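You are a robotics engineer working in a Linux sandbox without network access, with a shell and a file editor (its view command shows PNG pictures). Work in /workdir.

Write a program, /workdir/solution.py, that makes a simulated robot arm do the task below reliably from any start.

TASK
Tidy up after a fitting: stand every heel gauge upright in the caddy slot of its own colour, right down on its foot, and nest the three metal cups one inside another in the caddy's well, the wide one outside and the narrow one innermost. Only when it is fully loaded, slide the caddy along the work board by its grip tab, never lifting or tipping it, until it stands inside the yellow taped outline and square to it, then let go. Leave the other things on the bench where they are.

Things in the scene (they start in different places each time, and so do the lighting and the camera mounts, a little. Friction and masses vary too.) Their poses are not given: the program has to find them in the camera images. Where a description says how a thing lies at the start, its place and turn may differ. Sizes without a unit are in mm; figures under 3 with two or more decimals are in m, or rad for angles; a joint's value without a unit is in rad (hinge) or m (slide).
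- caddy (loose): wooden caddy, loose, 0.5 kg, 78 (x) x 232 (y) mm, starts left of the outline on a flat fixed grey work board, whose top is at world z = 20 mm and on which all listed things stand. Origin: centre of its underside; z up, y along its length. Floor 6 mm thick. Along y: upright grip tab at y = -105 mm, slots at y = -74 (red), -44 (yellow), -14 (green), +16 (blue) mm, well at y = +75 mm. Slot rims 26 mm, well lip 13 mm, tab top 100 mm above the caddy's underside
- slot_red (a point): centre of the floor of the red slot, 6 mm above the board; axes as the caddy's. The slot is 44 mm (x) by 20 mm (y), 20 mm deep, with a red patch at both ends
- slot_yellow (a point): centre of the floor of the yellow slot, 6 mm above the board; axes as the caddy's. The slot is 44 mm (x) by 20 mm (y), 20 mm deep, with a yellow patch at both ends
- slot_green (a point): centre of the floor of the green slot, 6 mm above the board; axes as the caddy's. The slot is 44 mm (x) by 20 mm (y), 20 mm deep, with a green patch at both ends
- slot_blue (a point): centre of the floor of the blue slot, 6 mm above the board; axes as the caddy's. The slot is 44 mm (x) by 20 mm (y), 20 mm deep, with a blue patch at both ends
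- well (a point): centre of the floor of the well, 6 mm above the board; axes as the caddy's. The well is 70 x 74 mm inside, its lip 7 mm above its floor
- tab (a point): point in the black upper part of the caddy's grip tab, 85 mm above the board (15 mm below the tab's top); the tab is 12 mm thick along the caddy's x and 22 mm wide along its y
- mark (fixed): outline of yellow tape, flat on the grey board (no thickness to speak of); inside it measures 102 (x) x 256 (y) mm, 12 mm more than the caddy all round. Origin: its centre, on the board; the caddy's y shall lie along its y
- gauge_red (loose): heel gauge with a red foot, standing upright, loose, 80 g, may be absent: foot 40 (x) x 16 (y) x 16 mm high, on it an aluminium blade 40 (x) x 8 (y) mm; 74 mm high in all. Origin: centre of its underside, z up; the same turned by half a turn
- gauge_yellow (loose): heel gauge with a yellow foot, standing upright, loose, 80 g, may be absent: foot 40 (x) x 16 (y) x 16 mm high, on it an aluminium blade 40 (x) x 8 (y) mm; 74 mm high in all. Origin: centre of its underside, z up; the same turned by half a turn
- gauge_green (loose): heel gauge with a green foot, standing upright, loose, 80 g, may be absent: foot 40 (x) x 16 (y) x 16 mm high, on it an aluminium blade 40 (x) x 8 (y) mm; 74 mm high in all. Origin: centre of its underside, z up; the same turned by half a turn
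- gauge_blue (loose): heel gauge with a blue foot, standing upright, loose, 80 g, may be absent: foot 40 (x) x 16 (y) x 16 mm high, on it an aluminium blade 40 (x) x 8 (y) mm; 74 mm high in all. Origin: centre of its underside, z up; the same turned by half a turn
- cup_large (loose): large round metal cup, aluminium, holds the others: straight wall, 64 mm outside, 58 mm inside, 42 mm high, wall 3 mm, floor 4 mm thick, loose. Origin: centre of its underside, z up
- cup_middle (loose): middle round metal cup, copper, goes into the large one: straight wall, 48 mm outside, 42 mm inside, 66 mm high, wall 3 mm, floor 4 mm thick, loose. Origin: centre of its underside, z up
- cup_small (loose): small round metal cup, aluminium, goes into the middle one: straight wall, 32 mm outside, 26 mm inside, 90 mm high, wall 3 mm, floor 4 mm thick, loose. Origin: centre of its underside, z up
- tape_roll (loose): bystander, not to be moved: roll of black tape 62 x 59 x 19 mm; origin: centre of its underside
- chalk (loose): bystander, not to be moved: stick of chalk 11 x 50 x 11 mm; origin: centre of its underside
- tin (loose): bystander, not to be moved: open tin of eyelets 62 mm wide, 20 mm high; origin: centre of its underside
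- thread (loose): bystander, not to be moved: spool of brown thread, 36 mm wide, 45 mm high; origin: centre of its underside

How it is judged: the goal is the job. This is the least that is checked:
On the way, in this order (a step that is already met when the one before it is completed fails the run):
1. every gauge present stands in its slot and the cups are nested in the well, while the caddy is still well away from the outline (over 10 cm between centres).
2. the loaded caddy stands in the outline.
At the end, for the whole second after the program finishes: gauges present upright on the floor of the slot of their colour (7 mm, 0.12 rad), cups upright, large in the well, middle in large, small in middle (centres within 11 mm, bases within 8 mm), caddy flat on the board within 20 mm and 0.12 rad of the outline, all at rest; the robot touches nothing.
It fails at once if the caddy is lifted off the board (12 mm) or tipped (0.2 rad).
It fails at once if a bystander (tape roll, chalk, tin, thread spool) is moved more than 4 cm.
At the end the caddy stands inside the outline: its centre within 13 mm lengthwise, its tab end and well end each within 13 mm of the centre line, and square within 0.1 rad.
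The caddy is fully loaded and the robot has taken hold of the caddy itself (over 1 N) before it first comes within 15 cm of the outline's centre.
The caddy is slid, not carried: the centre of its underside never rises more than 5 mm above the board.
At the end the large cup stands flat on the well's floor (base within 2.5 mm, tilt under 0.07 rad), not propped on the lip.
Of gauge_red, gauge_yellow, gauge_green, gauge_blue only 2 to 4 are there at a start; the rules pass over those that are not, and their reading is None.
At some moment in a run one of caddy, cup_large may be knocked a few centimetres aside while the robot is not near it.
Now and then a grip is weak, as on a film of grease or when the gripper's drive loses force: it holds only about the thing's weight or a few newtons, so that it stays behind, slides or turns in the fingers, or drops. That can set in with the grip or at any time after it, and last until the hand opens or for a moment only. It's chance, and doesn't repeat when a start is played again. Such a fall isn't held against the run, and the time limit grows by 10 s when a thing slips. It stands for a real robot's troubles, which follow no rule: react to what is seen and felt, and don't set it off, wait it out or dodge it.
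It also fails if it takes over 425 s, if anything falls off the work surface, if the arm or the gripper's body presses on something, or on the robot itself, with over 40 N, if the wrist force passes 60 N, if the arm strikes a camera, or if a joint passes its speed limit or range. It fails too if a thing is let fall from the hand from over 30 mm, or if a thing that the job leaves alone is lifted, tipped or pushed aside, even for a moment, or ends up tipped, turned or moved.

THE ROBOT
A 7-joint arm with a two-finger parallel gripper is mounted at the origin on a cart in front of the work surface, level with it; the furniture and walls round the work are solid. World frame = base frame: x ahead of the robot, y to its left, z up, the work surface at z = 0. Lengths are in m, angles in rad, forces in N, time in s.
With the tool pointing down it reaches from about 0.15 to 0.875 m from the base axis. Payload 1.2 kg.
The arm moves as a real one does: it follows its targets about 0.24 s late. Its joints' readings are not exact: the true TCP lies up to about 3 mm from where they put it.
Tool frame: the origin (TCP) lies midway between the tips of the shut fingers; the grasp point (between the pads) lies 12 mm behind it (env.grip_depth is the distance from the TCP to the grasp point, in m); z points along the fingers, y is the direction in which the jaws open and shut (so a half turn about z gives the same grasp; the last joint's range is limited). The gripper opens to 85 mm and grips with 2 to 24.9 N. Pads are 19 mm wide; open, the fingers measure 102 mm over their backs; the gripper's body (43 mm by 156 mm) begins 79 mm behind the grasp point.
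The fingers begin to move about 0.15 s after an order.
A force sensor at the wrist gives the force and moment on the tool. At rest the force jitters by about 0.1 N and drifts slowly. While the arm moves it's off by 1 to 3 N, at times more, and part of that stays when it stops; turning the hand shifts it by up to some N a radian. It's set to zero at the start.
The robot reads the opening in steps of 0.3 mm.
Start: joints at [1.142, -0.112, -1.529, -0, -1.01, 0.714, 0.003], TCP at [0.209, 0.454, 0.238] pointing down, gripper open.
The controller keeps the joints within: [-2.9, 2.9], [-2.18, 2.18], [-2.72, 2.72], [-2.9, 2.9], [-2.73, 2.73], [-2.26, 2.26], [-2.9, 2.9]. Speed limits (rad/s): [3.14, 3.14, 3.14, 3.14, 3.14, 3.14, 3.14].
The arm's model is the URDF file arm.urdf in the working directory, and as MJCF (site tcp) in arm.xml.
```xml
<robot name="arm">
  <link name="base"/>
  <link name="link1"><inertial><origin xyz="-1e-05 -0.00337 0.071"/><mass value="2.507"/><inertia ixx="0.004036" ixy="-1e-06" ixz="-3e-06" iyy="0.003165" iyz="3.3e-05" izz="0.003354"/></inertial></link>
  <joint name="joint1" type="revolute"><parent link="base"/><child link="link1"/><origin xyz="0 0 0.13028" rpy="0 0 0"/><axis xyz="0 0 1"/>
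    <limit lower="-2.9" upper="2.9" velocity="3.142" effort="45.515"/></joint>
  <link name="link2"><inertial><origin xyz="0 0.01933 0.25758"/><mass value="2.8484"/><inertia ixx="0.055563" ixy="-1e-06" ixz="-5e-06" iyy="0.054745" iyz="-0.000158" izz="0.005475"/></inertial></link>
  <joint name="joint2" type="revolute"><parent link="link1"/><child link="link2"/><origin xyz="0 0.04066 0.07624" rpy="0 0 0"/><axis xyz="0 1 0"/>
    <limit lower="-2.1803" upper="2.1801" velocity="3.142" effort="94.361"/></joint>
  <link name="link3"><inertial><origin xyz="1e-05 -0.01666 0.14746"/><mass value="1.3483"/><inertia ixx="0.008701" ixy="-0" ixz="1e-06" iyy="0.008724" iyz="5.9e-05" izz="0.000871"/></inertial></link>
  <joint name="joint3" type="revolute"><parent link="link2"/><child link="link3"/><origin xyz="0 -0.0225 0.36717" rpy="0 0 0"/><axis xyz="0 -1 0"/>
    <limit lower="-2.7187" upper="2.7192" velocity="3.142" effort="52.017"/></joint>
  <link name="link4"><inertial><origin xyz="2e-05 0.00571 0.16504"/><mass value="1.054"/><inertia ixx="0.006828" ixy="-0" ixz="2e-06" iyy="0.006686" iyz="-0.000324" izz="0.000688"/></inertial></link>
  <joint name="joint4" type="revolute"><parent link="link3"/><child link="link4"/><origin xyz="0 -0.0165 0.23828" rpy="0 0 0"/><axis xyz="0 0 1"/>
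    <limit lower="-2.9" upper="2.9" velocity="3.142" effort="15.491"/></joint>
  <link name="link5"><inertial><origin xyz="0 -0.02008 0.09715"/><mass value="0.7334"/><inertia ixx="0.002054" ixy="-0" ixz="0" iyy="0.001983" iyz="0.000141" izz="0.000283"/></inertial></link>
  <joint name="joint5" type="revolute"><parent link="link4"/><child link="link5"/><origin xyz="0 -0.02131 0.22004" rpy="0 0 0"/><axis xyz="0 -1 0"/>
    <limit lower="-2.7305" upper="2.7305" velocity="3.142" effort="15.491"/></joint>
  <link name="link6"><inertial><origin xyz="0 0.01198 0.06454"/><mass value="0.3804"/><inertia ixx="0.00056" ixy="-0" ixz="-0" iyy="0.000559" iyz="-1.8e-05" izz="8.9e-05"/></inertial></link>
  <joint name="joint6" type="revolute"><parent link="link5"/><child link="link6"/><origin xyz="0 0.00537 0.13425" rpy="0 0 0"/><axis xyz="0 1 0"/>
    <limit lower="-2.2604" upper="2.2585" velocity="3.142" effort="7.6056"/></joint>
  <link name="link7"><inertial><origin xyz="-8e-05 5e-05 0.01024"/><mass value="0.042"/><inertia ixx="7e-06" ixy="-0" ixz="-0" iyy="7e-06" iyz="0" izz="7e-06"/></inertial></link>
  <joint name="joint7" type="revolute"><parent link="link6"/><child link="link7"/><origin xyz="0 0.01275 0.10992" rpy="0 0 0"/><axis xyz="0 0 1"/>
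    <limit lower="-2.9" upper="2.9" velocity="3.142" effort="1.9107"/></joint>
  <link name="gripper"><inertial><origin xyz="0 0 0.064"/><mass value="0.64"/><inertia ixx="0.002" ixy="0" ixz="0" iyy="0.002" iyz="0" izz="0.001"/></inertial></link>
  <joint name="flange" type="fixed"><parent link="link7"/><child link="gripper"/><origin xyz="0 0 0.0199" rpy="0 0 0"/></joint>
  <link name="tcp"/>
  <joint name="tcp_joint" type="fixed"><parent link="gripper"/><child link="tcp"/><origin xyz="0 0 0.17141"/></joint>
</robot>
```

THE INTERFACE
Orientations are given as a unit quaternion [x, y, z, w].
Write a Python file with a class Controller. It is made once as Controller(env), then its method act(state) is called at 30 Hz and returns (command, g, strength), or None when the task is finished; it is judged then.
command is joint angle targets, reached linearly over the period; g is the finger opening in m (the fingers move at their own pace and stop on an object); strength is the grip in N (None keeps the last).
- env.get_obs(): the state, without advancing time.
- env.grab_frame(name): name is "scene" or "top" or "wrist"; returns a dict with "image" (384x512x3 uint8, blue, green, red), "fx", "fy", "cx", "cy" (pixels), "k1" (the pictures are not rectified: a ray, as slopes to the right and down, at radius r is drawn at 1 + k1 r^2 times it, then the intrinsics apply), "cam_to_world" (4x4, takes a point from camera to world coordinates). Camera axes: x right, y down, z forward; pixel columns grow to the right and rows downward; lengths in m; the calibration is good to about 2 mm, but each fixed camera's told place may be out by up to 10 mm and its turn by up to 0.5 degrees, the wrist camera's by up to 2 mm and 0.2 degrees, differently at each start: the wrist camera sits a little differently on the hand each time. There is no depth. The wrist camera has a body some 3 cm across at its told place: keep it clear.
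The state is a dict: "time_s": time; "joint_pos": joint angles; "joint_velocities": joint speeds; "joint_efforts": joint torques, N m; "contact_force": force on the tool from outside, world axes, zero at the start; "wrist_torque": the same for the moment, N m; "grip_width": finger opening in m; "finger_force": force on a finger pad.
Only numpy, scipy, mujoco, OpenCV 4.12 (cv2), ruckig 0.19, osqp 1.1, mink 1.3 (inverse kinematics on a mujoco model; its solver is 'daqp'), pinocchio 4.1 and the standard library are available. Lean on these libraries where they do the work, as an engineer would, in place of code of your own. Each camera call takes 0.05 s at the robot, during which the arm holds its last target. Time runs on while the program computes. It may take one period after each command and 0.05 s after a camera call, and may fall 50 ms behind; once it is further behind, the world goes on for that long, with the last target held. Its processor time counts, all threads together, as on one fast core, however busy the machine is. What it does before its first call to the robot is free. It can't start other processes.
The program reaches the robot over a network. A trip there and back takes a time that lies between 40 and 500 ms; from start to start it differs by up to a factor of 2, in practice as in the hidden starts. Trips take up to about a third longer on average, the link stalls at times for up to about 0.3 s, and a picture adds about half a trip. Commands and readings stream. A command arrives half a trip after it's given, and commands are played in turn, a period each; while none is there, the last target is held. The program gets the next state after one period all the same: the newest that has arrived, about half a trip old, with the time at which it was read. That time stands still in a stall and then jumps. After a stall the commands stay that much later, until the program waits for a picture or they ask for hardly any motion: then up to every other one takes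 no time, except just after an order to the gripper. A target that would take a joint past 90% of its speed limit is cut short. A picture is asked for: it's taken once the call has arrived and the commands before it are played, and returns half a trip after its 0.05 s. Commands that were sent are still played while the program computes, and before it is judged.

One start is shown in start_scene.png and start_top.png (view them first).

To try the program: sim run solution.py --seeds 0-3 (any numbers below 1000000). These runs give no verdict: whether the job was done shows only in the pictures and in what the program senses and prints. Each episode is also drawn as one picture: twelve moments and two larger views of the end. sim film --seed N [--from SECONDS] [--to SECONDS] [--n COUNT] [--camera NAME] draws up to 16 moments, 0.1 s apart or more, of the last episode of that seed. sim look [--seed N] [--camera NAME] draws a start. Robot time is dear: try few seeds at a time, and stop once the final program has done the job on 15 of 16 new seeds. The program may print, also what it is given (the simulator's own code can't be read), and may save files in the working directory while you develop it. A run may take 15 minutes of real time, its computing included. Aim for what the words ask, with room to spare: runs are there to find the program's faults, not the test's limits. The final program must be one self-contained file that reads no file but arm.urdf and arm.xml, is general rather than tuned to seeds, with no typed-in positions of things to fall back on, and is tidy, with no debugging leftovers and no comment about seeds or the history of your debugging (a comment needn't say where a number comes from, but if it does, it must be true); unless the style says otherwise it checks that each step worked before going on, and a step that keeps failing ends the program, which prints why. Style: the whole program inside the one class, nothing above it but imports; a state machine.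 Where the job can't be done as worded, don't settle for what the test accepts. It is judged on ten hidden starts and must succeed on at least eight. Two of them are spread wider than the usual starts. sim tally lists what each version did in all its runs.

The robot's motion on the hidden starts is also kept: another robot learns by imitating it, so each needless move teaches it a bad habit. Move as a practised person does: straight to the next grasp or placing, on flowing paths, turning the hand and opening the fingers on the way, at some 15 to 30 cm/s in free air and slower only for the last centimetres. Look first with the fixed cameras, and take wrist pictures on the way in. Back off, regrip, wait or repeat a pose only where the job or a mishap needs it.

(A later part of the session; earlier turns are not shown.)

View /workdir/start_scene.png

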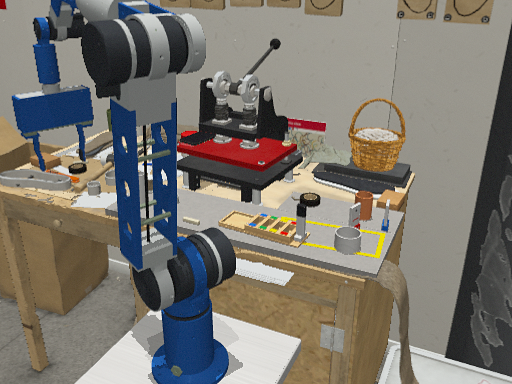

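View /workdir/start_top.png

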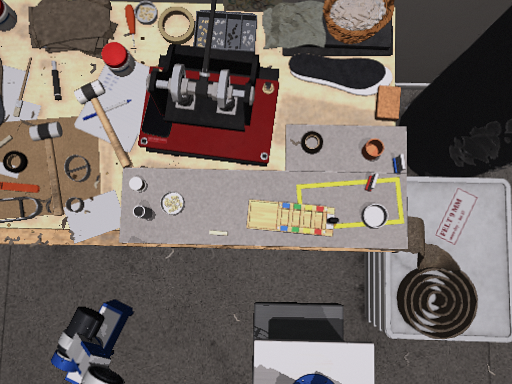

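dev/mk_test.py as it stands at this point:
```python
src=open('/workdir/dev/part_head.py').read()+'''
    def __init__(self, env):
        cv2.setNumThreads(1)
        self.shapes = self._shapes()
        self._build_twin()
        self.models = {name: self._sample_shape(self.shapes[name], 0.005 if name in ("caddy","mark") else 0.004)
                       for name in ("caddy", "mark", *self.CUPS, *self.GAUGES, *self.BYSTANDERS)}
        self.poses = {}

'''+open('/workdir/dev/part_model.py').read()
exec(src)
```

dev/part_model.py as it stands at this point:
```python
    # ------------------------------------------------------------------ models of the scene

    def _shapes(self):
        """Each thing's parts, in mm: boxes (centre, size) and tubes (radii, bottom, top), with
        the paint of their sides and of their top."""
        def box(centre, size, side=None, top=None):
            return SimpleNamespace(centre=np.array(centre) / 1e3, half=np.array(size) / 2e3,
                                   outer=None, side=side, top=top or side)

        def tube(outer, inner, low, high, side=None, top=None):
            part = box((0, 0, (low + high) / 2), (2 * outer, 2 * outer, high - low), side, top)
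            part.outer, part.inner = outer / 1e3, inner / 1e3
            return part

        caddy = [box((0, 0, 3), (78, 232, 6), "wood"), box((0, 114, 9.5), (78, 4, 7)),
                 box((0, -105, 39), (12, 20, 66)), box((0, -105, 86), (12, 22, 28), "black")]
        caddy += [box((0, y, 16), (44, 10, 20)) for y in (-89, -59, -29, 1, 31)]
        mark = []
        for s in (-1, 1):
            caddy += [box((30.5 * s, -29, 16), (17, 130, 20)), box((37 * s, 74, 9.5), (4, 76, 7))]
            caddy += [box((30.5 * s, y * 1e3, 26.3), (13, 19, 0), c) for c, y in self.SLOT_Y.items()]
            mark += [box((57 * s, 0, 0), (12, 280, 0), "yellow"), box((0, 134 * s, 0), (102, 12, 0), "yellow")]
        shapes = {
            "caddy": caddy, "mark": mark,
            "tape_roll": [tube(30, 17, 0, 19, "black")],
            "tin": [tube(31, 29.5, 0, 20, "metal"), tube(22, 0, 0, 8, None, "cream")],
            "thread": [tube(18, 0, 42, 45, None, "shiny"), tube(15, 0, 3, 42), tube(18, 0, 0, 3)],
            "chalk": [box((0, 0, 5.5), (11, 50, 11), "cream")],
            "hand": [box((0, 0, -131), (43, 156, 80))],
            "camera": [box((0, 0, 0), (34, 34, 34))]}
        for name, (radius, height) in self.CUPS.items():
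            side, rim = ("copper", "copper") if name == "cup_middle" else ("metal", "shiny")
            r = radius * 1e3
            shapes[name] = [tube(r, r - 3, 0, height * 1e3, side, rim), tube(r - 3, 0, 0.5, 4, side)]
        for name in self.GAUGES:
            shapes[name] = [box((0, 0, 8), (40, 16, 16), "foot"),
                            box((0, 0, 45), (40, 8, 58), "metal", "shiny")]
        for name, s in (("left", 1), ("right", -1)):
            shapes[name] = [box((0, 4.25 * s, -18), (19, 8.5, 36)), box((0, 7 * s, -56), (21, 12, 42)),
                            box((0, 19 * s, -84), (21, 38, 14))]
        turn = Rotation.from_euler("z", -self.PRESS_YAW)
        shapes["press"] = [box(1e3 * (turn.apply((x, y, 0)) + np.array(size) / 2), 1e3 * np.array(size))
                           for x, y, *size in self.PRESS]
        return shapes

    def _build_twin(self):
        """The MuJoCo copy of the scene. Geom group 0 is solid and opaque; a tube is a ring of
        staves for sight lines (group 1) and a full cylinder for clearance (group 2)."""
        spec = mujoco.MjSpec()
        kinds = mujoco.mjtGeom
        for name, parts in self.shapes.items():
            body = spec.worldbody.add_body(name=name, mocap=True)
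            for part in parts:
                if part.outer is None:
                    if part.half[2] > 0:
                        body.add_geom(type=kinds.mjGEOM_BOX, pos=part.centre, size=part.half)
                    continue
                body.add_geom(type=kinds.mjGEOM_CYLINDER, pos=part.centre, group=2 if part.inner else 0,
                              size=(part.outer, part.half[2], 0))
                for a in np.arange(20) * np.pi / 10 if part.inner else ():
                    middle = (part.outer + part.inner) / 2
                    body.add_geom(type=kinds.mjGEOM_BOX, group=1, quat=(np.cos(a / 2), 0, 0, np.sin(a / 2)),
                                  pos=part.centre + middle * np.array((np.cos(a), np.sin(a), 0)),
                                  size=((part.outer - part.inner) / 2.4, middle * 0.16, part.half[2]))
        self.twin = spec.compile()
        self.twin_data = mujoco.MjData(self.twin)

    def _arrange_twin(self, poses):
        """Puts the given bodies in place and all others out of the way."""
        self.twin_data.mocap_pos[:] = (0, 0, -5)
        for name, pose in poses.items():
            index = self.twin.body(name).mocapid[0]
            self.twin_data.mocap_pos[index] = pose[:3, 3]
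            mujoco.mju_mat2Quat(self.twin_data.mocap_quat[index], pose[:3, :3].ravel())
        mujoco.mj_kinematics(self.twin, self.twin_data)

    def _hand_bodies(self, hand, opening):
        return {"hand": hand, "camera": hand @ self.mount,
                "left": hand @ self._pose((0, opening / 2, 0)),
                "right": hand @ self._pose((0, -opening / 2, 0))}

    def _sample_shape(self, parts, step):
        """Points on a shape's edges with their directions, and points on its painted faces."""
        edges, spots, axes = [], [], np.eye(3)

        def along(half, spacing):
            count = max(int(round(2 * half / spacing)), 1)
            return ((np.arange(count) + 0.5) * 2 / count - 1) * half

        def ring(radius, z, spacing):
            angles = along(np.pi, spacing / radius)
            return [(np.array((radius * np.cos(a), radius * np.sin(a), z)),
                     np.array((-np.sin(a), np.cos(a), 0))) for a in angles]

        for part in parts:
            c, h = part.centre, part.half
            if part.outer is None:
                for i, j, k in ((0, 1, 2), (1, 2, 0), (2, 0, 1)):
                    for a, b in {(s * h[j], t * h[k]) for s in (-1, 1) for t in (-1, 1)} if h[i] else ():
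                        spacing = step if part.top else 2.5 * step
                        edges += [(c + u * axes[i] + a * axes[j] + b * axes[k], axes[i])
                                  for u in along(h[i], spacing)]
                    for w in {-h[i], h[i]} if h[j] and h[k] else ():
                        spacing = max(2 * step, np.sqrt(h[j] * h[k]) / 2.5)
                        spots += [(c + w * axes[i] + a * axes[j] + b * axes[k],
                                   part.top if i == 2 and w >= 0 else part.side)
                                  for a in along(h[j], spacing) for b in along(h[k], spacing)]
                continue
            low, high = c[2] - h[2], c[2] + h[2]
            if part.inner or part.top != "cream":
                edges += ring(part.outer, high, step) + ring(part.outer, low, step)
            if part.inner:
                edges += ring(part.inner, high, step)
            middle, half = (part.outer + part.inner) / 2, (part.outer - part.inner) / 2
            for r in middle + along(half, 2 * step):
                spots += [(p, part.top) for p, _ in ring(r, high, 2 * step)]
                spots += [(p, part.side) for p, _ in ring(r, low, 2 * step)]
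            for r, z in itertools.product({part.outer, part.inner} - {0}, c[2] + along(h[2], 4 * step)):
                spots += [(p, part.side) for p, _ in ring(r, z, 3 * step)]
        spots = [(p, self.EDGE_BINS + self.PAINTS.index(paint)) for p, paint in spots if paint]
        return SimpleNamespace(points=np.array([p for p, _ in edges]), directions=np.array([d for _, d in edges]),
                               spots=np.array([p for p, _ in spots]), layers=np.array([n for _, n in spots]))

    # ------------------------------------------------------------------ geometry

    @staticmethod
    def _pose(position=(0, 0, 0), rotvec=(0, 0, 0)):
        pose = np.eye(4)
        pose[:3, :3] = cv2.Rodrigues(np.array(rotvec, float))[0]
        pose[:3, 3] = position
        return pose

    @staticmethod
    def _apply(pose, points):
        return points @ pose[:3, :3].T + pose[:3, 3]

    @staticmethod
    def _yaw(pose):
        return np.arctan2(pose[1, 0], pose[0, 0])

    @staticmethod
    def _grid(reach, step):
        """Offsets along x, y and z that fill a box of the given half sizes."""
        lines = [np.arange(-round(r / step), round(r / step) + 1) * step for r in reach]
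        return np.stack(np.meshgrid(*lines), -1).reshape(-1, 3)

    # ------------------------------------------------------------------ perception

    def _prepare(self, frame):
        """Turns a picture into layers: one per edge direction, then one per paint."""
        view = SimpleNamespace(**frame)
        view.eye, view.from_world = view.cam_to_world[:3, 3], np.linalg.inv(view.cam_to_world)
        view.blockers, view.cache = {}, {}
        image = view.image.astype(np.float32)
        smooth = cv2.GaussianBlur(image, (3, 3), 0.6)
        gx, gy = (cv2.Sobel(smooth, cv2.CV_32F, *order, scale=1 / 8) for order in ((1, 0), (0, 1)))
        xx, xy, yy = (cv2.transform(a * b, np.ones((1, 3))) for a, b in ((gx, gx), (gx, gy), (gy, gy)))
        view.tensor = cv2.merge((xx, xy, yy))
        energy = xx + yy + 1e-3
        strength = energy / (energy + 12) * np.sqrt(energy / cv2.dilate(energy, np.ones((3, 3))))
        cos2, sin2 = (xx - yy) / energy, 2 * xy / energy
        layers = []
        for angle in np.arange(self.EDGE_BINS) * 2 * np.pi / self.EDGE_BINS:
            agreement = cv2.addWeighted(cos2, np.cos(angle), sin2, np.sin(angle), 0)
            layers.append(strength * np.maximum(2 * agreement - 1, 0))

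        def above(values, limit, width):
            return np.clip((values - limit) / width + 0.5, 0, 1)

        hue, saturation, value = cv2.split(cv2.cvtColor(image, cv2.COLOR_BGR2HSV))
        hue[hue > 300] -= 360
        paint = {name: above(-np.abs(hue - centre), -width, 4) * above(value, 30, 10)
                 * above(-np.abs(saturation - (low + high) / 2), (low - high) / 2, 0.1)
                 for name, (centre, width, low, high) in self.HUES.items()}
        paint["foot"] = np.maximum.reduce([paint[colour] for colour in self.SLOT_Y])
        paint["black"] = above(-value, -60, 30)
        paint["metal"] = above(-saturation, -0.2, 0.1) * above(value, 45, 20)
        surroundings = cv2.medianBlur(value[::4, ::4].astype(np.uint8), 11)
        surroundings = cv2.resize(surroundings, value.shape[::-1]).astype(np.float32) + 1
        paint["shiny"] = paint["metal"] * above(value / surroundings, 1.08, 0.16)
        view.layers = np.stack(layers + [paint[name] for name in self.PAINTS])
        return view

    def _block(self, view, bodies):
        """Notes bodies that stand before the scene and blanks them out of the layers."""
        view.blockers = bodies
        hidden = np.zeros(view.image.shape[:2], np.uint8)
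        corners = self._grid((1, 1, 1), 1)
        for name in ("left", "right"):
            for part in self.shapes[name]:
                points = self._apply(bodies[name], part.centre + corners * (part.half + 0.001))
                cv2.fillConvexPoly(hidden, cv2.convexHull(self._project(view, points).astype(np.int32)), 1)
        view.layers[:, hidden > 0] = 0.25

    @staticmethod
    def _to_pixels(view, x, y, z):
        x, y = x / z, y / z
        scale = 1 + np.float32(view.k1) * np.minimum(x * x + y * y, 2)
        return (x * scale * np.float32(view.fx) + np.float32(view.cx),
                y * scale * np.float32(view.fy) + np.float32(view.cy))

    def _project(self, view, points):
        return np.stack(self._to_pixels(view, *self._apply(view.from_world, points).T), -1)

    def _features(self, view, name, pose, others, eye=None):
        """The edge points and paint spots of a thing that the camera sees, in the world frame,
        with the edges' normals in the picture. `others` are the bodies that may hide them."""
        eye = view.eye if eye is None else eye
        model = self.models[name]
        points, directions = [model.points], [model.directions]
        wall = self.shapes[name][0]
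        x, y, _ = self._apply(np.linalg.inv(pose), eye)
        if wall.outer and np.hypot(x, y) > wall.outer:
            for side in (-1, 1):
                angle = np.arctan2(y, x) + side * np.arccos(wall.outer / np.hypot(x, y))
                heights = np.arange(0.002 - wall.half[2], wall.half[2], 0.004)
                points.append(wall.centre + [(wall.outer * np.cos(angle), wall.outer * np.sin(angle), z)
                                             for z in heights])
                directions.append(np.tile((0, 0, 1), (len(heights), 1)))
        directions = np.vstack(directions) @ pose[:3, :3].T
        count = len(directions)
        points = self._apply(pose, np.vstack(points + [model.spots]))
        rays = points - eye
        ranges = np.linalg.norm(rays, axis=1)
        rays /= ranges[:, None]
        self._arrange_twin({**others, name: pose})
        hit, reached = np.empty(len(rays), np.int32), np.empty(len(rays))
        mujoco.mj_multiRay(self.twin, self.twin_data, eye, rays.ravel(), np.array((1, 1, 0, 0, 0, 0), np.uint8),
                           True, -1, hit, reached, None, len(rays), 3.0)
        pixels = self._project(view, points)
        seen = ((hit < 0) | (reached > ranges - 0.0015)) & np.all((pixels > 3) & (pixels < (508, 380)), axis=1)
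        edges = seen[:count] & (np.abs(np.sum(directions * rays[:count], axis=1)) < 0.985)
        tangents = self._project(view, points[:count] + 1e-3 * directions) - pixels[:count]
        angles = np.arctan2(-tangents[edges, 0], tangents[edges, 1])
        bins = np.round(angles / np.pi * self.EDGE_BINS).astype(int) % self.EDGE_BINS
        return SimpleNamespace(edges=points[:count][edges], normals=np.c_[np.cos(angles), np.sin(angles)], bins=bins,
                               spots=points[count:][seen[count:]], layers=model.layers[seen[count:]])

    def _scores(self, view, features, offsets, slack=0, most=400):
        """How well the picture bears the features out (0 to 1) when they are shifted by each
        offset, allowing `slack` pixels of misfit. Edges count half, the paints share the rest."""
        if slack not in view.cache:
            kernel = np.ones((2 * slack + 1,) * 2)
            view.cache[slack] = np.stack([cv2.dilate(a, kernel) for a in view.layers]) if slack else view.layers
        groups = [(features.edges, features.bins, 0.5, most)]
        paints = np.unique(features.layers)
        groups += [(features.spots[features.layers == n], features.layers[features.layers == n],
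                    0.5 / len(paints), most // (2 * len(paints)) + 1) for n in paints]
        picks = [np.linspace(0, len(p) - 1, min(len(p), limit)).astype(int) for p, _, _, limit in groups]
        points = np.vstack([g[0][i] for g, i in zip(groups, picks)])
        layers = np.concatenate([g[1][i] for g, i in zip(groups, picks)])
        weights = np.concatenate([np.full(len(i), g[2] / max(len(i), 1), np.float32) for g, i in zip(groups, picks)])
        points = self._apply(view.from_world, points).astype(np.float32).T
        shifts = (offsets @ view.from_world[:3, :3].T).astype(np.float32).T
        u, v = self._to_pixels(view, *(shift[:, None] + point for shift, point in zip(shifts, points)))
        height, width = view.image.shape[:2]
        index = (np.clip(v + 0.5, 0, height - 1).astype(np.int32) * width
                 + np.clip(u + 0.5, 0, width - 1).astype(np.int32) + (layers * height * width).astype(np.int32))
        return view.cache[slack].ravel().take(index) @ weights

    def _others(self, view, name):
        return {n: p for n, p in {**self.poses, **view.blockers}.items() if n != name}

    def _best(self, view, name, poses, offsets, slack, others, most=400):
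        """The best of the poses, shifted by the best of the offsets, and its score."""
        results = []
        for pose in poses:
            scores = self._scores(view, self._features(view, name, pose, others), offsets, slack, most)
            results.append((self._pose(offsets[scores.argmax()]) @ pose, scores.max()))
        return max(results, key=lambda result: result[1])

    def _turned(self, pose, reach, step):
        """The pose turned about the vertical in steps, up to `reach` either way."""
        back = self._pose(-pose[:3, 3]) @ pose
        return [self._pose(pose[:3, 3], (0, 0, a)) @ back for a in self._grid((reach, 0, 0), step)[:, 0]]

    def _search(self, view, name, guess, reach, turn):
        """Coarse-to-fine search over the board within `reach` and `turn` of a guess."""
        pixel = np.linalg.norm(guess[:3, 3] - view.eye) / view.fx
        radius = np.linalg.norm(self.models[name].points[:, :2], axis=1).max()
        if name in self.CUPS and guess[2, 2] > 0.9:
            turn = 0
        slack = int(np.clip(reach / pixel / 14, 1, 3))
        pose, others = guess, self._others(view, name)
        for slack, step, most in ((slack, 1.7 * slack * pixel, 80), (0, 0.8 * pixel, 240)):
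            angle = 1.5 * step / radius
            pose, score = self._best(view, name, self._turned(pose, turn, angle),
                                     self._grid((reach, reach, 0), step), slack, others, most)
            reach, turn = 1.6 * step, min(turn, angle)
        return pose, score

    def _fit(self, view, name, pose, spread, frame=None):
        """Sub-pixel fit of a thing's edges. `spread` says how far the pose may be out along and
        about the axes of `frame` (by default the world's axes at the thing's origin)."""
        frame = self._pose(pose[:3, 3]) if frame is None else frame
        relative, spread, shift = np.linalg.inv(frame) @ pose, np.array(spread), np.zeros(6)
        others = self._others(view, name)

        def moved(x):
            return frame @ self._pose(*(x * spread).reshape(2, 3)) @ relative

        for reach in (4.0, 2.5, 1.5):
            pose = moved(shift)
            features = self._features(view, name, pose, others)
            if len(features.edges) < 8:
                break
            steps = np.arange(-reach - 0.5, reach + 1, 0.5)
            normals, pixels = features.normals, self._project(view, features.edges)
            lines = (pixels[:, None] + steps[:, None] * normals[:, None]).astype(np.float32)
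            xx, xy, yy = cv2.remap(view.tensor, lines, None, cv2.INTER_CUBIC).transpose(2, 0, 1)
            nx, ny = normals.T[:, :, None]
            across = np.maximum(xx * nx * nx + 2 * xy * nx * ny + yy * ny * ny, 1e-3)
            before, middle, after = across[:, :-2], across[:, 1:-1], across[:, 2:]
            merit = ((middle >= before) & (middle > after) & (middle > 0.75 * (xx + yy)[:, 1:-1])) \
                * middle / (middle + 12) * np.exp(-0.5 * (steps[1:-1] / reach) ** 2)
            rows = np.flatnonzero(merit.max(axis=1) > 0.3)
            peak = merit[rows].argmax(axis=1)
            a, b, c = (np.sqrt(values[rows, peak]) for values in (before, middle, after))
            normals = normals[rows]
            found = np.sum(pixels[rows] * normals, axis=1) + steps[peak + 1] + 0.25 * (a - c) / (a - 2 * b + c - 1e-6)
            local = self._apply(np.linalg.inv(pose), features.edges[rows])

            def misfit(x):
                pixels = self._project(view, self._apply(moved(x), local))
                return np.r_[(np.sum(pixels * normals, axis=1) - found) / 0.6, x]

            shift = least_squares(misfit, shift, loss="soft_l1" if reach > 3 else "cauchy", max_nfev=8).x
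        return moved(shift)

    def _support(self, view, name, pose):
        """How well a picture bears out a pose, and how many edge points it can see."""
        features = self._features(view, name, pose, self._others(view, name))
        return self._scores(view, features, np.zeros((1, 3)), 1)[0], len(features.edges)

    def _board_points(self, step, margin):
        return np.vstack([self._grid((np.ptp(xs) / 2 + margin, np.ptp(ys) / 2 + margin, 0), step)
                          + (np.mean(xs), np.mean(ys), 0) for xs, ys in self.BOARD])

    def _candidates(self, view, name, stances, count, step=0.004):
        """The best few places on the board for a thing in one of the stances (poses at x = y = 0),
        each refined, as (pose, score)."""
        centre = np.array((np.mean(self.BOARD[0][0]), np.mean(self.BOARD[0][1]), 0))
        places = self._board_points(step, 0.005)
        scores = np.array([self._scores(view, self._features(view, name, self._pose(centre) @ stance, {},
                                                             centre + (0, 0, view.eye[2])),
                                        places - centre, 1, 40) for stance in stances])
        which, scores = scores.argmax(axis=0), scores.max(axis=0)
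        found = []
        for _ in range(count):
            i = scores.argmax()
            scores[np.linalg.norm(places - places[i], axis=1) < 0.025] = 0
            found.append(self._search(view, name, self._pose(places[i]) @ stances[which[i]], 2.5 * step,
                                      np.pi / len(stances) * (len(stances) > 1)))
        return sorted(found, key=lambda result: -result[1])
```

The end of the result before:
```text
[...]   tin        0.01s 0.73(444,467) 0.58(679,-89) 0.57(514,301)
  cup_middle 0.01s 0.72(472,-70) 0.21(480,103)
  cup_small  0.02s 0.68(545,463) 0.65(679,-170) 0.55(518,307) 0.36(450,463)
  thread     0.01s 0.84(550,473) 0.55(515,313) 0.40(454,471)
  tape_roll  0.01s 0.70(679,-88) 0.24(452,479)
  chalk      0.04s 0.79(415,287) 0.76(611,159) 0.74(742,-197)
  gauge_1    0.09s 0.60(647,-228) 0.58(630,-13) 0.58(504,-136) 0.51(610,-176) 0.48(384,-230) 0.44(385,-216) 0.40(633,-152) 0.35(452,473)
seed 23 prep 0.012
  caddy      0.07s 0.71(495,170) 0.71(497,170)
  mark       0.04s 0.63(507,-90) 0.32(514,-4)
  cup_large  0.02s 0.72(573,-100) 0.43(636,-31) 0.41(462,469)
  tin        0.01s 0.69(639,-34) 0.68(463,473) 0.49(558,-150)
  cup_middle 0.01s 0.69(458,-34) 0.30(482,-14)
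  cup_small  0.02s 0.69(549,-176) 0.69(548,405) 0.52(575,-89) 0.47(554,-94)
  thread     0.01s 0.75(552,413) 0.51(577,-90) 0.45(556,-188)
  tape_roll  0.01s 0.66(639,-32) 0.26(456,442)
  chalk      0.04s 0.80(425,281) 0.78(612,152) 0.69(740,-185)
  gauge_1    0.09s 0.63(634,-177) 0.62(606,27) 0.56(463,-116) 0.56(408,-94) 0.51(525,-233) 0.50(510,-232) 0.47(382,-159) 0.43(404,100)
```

```bash
cd /workdir; python - <<'E'
import re
p='dev/part_model.py'; s=open(p).read()
a=s.index("    def _scores("); b=s.index("    def _others(")
s=s[:a]+'''    def _scores(self, view, features, offsets, slack=0, most=400):
        """How well the picture bears the features out (0 to 1) when they are shifted by each
        offset, allowing `slack` pixels of misfit: a geometric mean over edges and each paint."""
        if slack not in view.cache:
            kernel = np.ones((2 * slack + 1,) * 2)
            view.cache[slack] = np.stack([cv2.dilate(a, kernel) for a in view.layers]) if slack else view.layers
        paints = np.unique(features.layers)
        groups = [(features.edges, features.bins, 0.5, most)]
        groups += [(features.spots[features.layers == n], features.layers[features.layers == n],
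                    0.5 / len(paints), most // (2 * len(paints)) + 1) for n in paints]
        shifts = (offsets @ view.from_world[:3, :3].T).astype(np.float32).T
        height, width = view.image.shape[:2]
        scores = np.ones(len(offsets))
        for points, layers, weight, limit in groups:
            pick = np.linspace(0, len(points) - 1, min(len(points), limit)).astype(int)
            points = self._apply(view.from_world, points[pick]).astype(np.float32).T
            u, v = self._to_pixels(view, *(shift[:, None] + point for shift, point in zip(shifts, points)))
            rows = np.clip(v + 0.5, 0, height - 1).astype(np.int32) + layers[pick].astype(np.int32) * height
            values = view.cache[slack].ravel().take(rows * width + np.clip(u + 0.5, 0, width - 1).astype(np.int32))
            scores *= (0.03 + values.sum(axis=1) / max(len(pick), 1)) ** weight
        return scores

'''+s[b:]
open(p,'w').write(s)
E
python dev/t_survey.py | grep -v -E "caddy|mark|middle|tape"
```

View /tmp/b.png

```text
seed 0 prep 0.025
  cup_large  0.02s 0.72(506,301) 0.51(484,469) 0.35(655,17)
  tin        0.01s 0.72(484,471) 0.71(661,12) 0.36(398,485)
  cup_small  0.02s 0.71(682,-203) 0.65(564,483) 0.42(469,460) 0.34(489,452)
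  thread     0.01s 0.75(568,491) 0.50(690,-215) 0.43(472,468)
  chalk      0.04s 0.78(425,302) 0.64(542,89) 0.56(714,91)
  gauge_1    0.10s 0.63(484,-44) 0.58(600,-60) 0.55(569,-151) 0.55(451,-98) 0.46(507,-226) 0.42(576,-223) 0.41(598,-204) 0.38(428,297)
seed 1 prep 0.030
  cup_large  0.02s 0.64(669,-173) 0.50(656,-153) 0.49(454,479)
  tin        0.01s 0.66(454,481) 0.65(665,45) 0.44(449,-248)
  cup_small  0.02s 0.66(436,-186) 0.64(544,473) 0.41(438,465) 0.38(462,453)
  thread     0.01s 0.81(548,483) 0.50(658,-165) 0.44(441,469)
  chalk      0.04s 0.83(602,178) 0.82(415,317) 0.67(740,-160)
  gauge_1    0.10s 0.62(493,377) 0.60(540,-178) 0.59(434,-66) 0.53(556,-77) 0.42(409,-79) 0.38(498,-221) 0.35(582,-247) 0.27(460,485)
seed 2 prep 0.016
  cup_large  0.02s 0.68(456,-128) 0.44(485,453) 0.34(388,-238)
  tin        0.01s 0.71(488,458) 0.68(693,33) 0.43(380,310)
  cup_small  0.02s 0.63(655,-147) 0.59(572,409) 0.39(472,434) 0.33(497,438)
  thread     0.01s 0.74(576,416) 0.57(462,-129) 0.53(665,-156)
  chalk      0.04s 0.74(542,97) 0.72(440,276) 0.64(582,220)
  gauge_1    0.11s 0.60(489,-214) 0.57(671,-71) 0.45(529,-229) 0.36(396,-211) 0.34(442,271) 0.34(395,-196) 0.29(591,-242) 0.24(473,422)
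seed 5 prep 0.013
  cup_large  0.02s 0.62(558,-90) 0.49(470,449) 0.32(566,471)
  tin        0.01s 0.67(688,27) 0.67(468,451) 0.48(458,-251)
  cup_small  0.02s 0.61(545,465) 0.59(623,-189) 0.44(480,430) 0.43(455,443)
  thread     0.01s 0.72(552,475) 0.46(470,451) 0.45(465,444)
  chalk      0.05s 0.66(505,30) 0.62(703,85) 0.59(392,68)
  gauge_1    0.11s 0.69(474,371) 0.55(452,-204) 0.53(531,-202) 0.50(630,-41) 0.40(409,-221) 0.38(441,279) 0.30(621,93) 0.30(580,-256)
seed 6 prep 0.012
  cup_large  0.02s 0.64(478,381) 0.51(458,478) 0.34(678,26)
  tin        0.01s 0.74(458,481) 0.74(681,26) 0.38(497,-32)
  cup_small  0.02s 0.63(550,419) 0.54(580,-82) 0.47(444,465) 0.40(464,465)
  thread     0.01s 0.72(554,430) 0.45(446,475) 0.39(465,476)
  chalk      0.05s 0.69(395,478) 0.69(395,-44) 0.67(395,-115)
  gauge_1    0.10s 0.57(614,-172) 0.57(436,-138) 0.57(528,-159) 0.53(651,-75) 0.41(589,-239) 0.37(440,269) 0.30(400,471) 0.27(404,112)
seed 8 prep 0.011
  cup_large  0.02s 0.64(459,-48) 0.49(548,437) 0.34(661,27)
  tin        0.01s 0.70(550,439) 0.69(669,22) 0.41(444,447)
  cup_small  0.02s 0.65(497,351) 0.64(517,-116) 0.42(535,429) 0.39(519,33)
  thread     0.01s 0.69(501,359) 0.41(522,-126) 0.41(536,437)
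  chalk      0.05s 0.67(740,-183) 0.66(395,476) 0.56(577,-82)
  gauge_1    0.12s 0.65(599,-189) 0.59(472,-188) 0.58(570,-38) 0.39(579,-241) 0.34(460,289) 0.30(404,418) 0.30(400,448) 0.24(561,427)
seed 10 prep 0.011
  cup_large  0.02s 0.69(541,-76) 0.47(450,469) 0.33(667,18)
  tin        0.02s 0.70(674,17) 0.67(448,472) 0.38(389,420)
  cup_small  0.02s 0.63(564,439) 0.62(433,-70) 0.42(460,465) 0.42(433,450)
  thread     0.01s 0.74(570,450) 0.43(435,461) 0.41(433,-76)
  chalk      0.05s 0.70(430,299) 0.70(740,-180) 0.66(662,90)
  gauge_1    0.11s 0.65(690,-107) 0.62(565,-177) 0.60(485,9) 0.55(441,42) 0.40(576,-223) 0.35(430,292) 0.33(387,-193) 0.27(400,-23)
seed 11 prep 0.020
  cup_large  0.02s 0.65(463,321) 0.53(431,293) 0.48(446,477)
  tin        0.02s 0.74(446,481) 0.67(651,5) 0.54(432,464)
  cup_small  0.02s 0.69(444,-50) 0.64(538,469) 0.38(418,459) 0.31(452,468)
  thread     0.01s 0.73(542,479) 0.40(448,-58) 0.25(449,484)
  chalk      0.05s 0.73(525,405) 0.69(728,-185) 0.60(502,87)
  gauge_1    0.11s 0.64(494,-190) 0.56(402,-30) 0.55(595,-136) 0.45(494,-228) 0.37(393,463) 0.36(396,299) 0.33(393,345) 0.32(517,395)
seed 14 prep 0.012
  cup_large  0.02s 0.72(553,-132) 0.48(477,475) 0.37(430,443)
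  tin        0.02s 0.72(688,34) 0.71(477,477) 0.35(393,519)
  cup_small  0.02s 0.67(424,405) 0.66(557,447) 0.39(470,467) 0.38(484,449)
  thread     0.01s 0.76(561,455) 0.43(424,415) 0.40(492,468)
  chalk      0.05s 0.71(609,425) 0.70(452,284) 0.69(610,176)
  gauge_1    0.11s 0.53(541,-50) 0.52(643,-69) 0.36(449,273) 0.35(389,-208) 0.35(580,-237) 0.33(402,424) 0.31(402,456) 0.28(406,-75)
seed 18 prep 0.012
  cup_large  0.02s 0.77(625,-38) 0.51(457,479) 0.33(568,365)
  tin        0.02s 0.70(460,483) 0.70(694,31) 0.40(375,433)
  cup_small  0.02s 0.70(570,-134) 0.68(552,362) 0.39(449,469) 0.28(675,37)
  thread     0.01s 0.78(556,370) 0.50(576,-144) 0.36(460,485)
  chalk      0.05s 0.82(397,-44) 0.74(450,318) 0.41(472,-54)
  gauge_1    0.11s 0.61(467,-52) 0.55(560,435) 0.53(404,116) 0.47(567,-221) 0.42(583,-232) 0.37(404,462) 0.32(391,-196) 0.26(471,484)
seed 19 prep 0.022
  cup_large  0.02s 0.75(592,-134) 0.50(480,435) 0.37(576,499)
  tin        0.02s 0.71(692,49) 0.70(482,437) 0.47(465,-244)
  cup_small  0.02s 0.76(517,371) 0.62(556,487) 0.42(484,429) 0.33(678,57)
  thread     0.01s 0.79(560,499) 0.54(521,379) 0.42(483,439)
  chalk      0.05s 0.77(437,280) 0.75(405,-56) 0.48(672,-27)
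  gauge_1    0.11s 0.59(674,-105) 0.49(671,-29) 0.47(512,-216) 0.35(433,277) 0.34(576,-155) 0.32(397,-201) 0.32(594,-247) 0.28(408,43)
seed 20 prep 0.011
  cup_large  0.02s 0.70(510,295) 0.54(444,459) 0.50(524,332)
  tin        0.02s 0.74(444,467) 0.60(679,-89) 0.34(654,-221)
  cup_small  0.02s 0.65(545,463) 0.60(679,-170) 0.50(511,309) 0.37(439,459)
  thread     0.01s 0.85(550,473) 0.49(520,313) 0.48(687,-181)
  chalk      0.05s 0.79(415,287) 0.75(611,159) 0.72(742,-197)
  gauge_1    0.10s 0.59(647,-228) 0.57(630,-13) 0.52(504,-136) 0.41(610,-176) 0.35(416,280) 0.32(384,-228) 0.30(387,-216) 0.27(452,469)
seed 23 prep 0.011
  cup_large  0.02s 0.70(573,-100) 0.42(462,469) 0.41(632,-29)
  tin        0.01s 0.71(639,-34) 0.65(461,473) 0.45(558,-150)
  cup_small  0.02s 0.65(549,-176) 0.65(548,405) 0.47(422,388) 0.47(575,-89)
  thread     0.01s 0.74(552,413) 0.53(577,-90) 0.46(556,-185)
  chalk      0.05s 0.81(425,281) 0.77(612,152) 0.66(740,-185)
  gauge_1    0.10s 0.63(634,-177) 0.61(606,27) 0.53(463,-116) 0.43(525,-233) 0.42(512,-234) 0.39(408,-94) 0.32(382,-159) 0.28(406,96)
```

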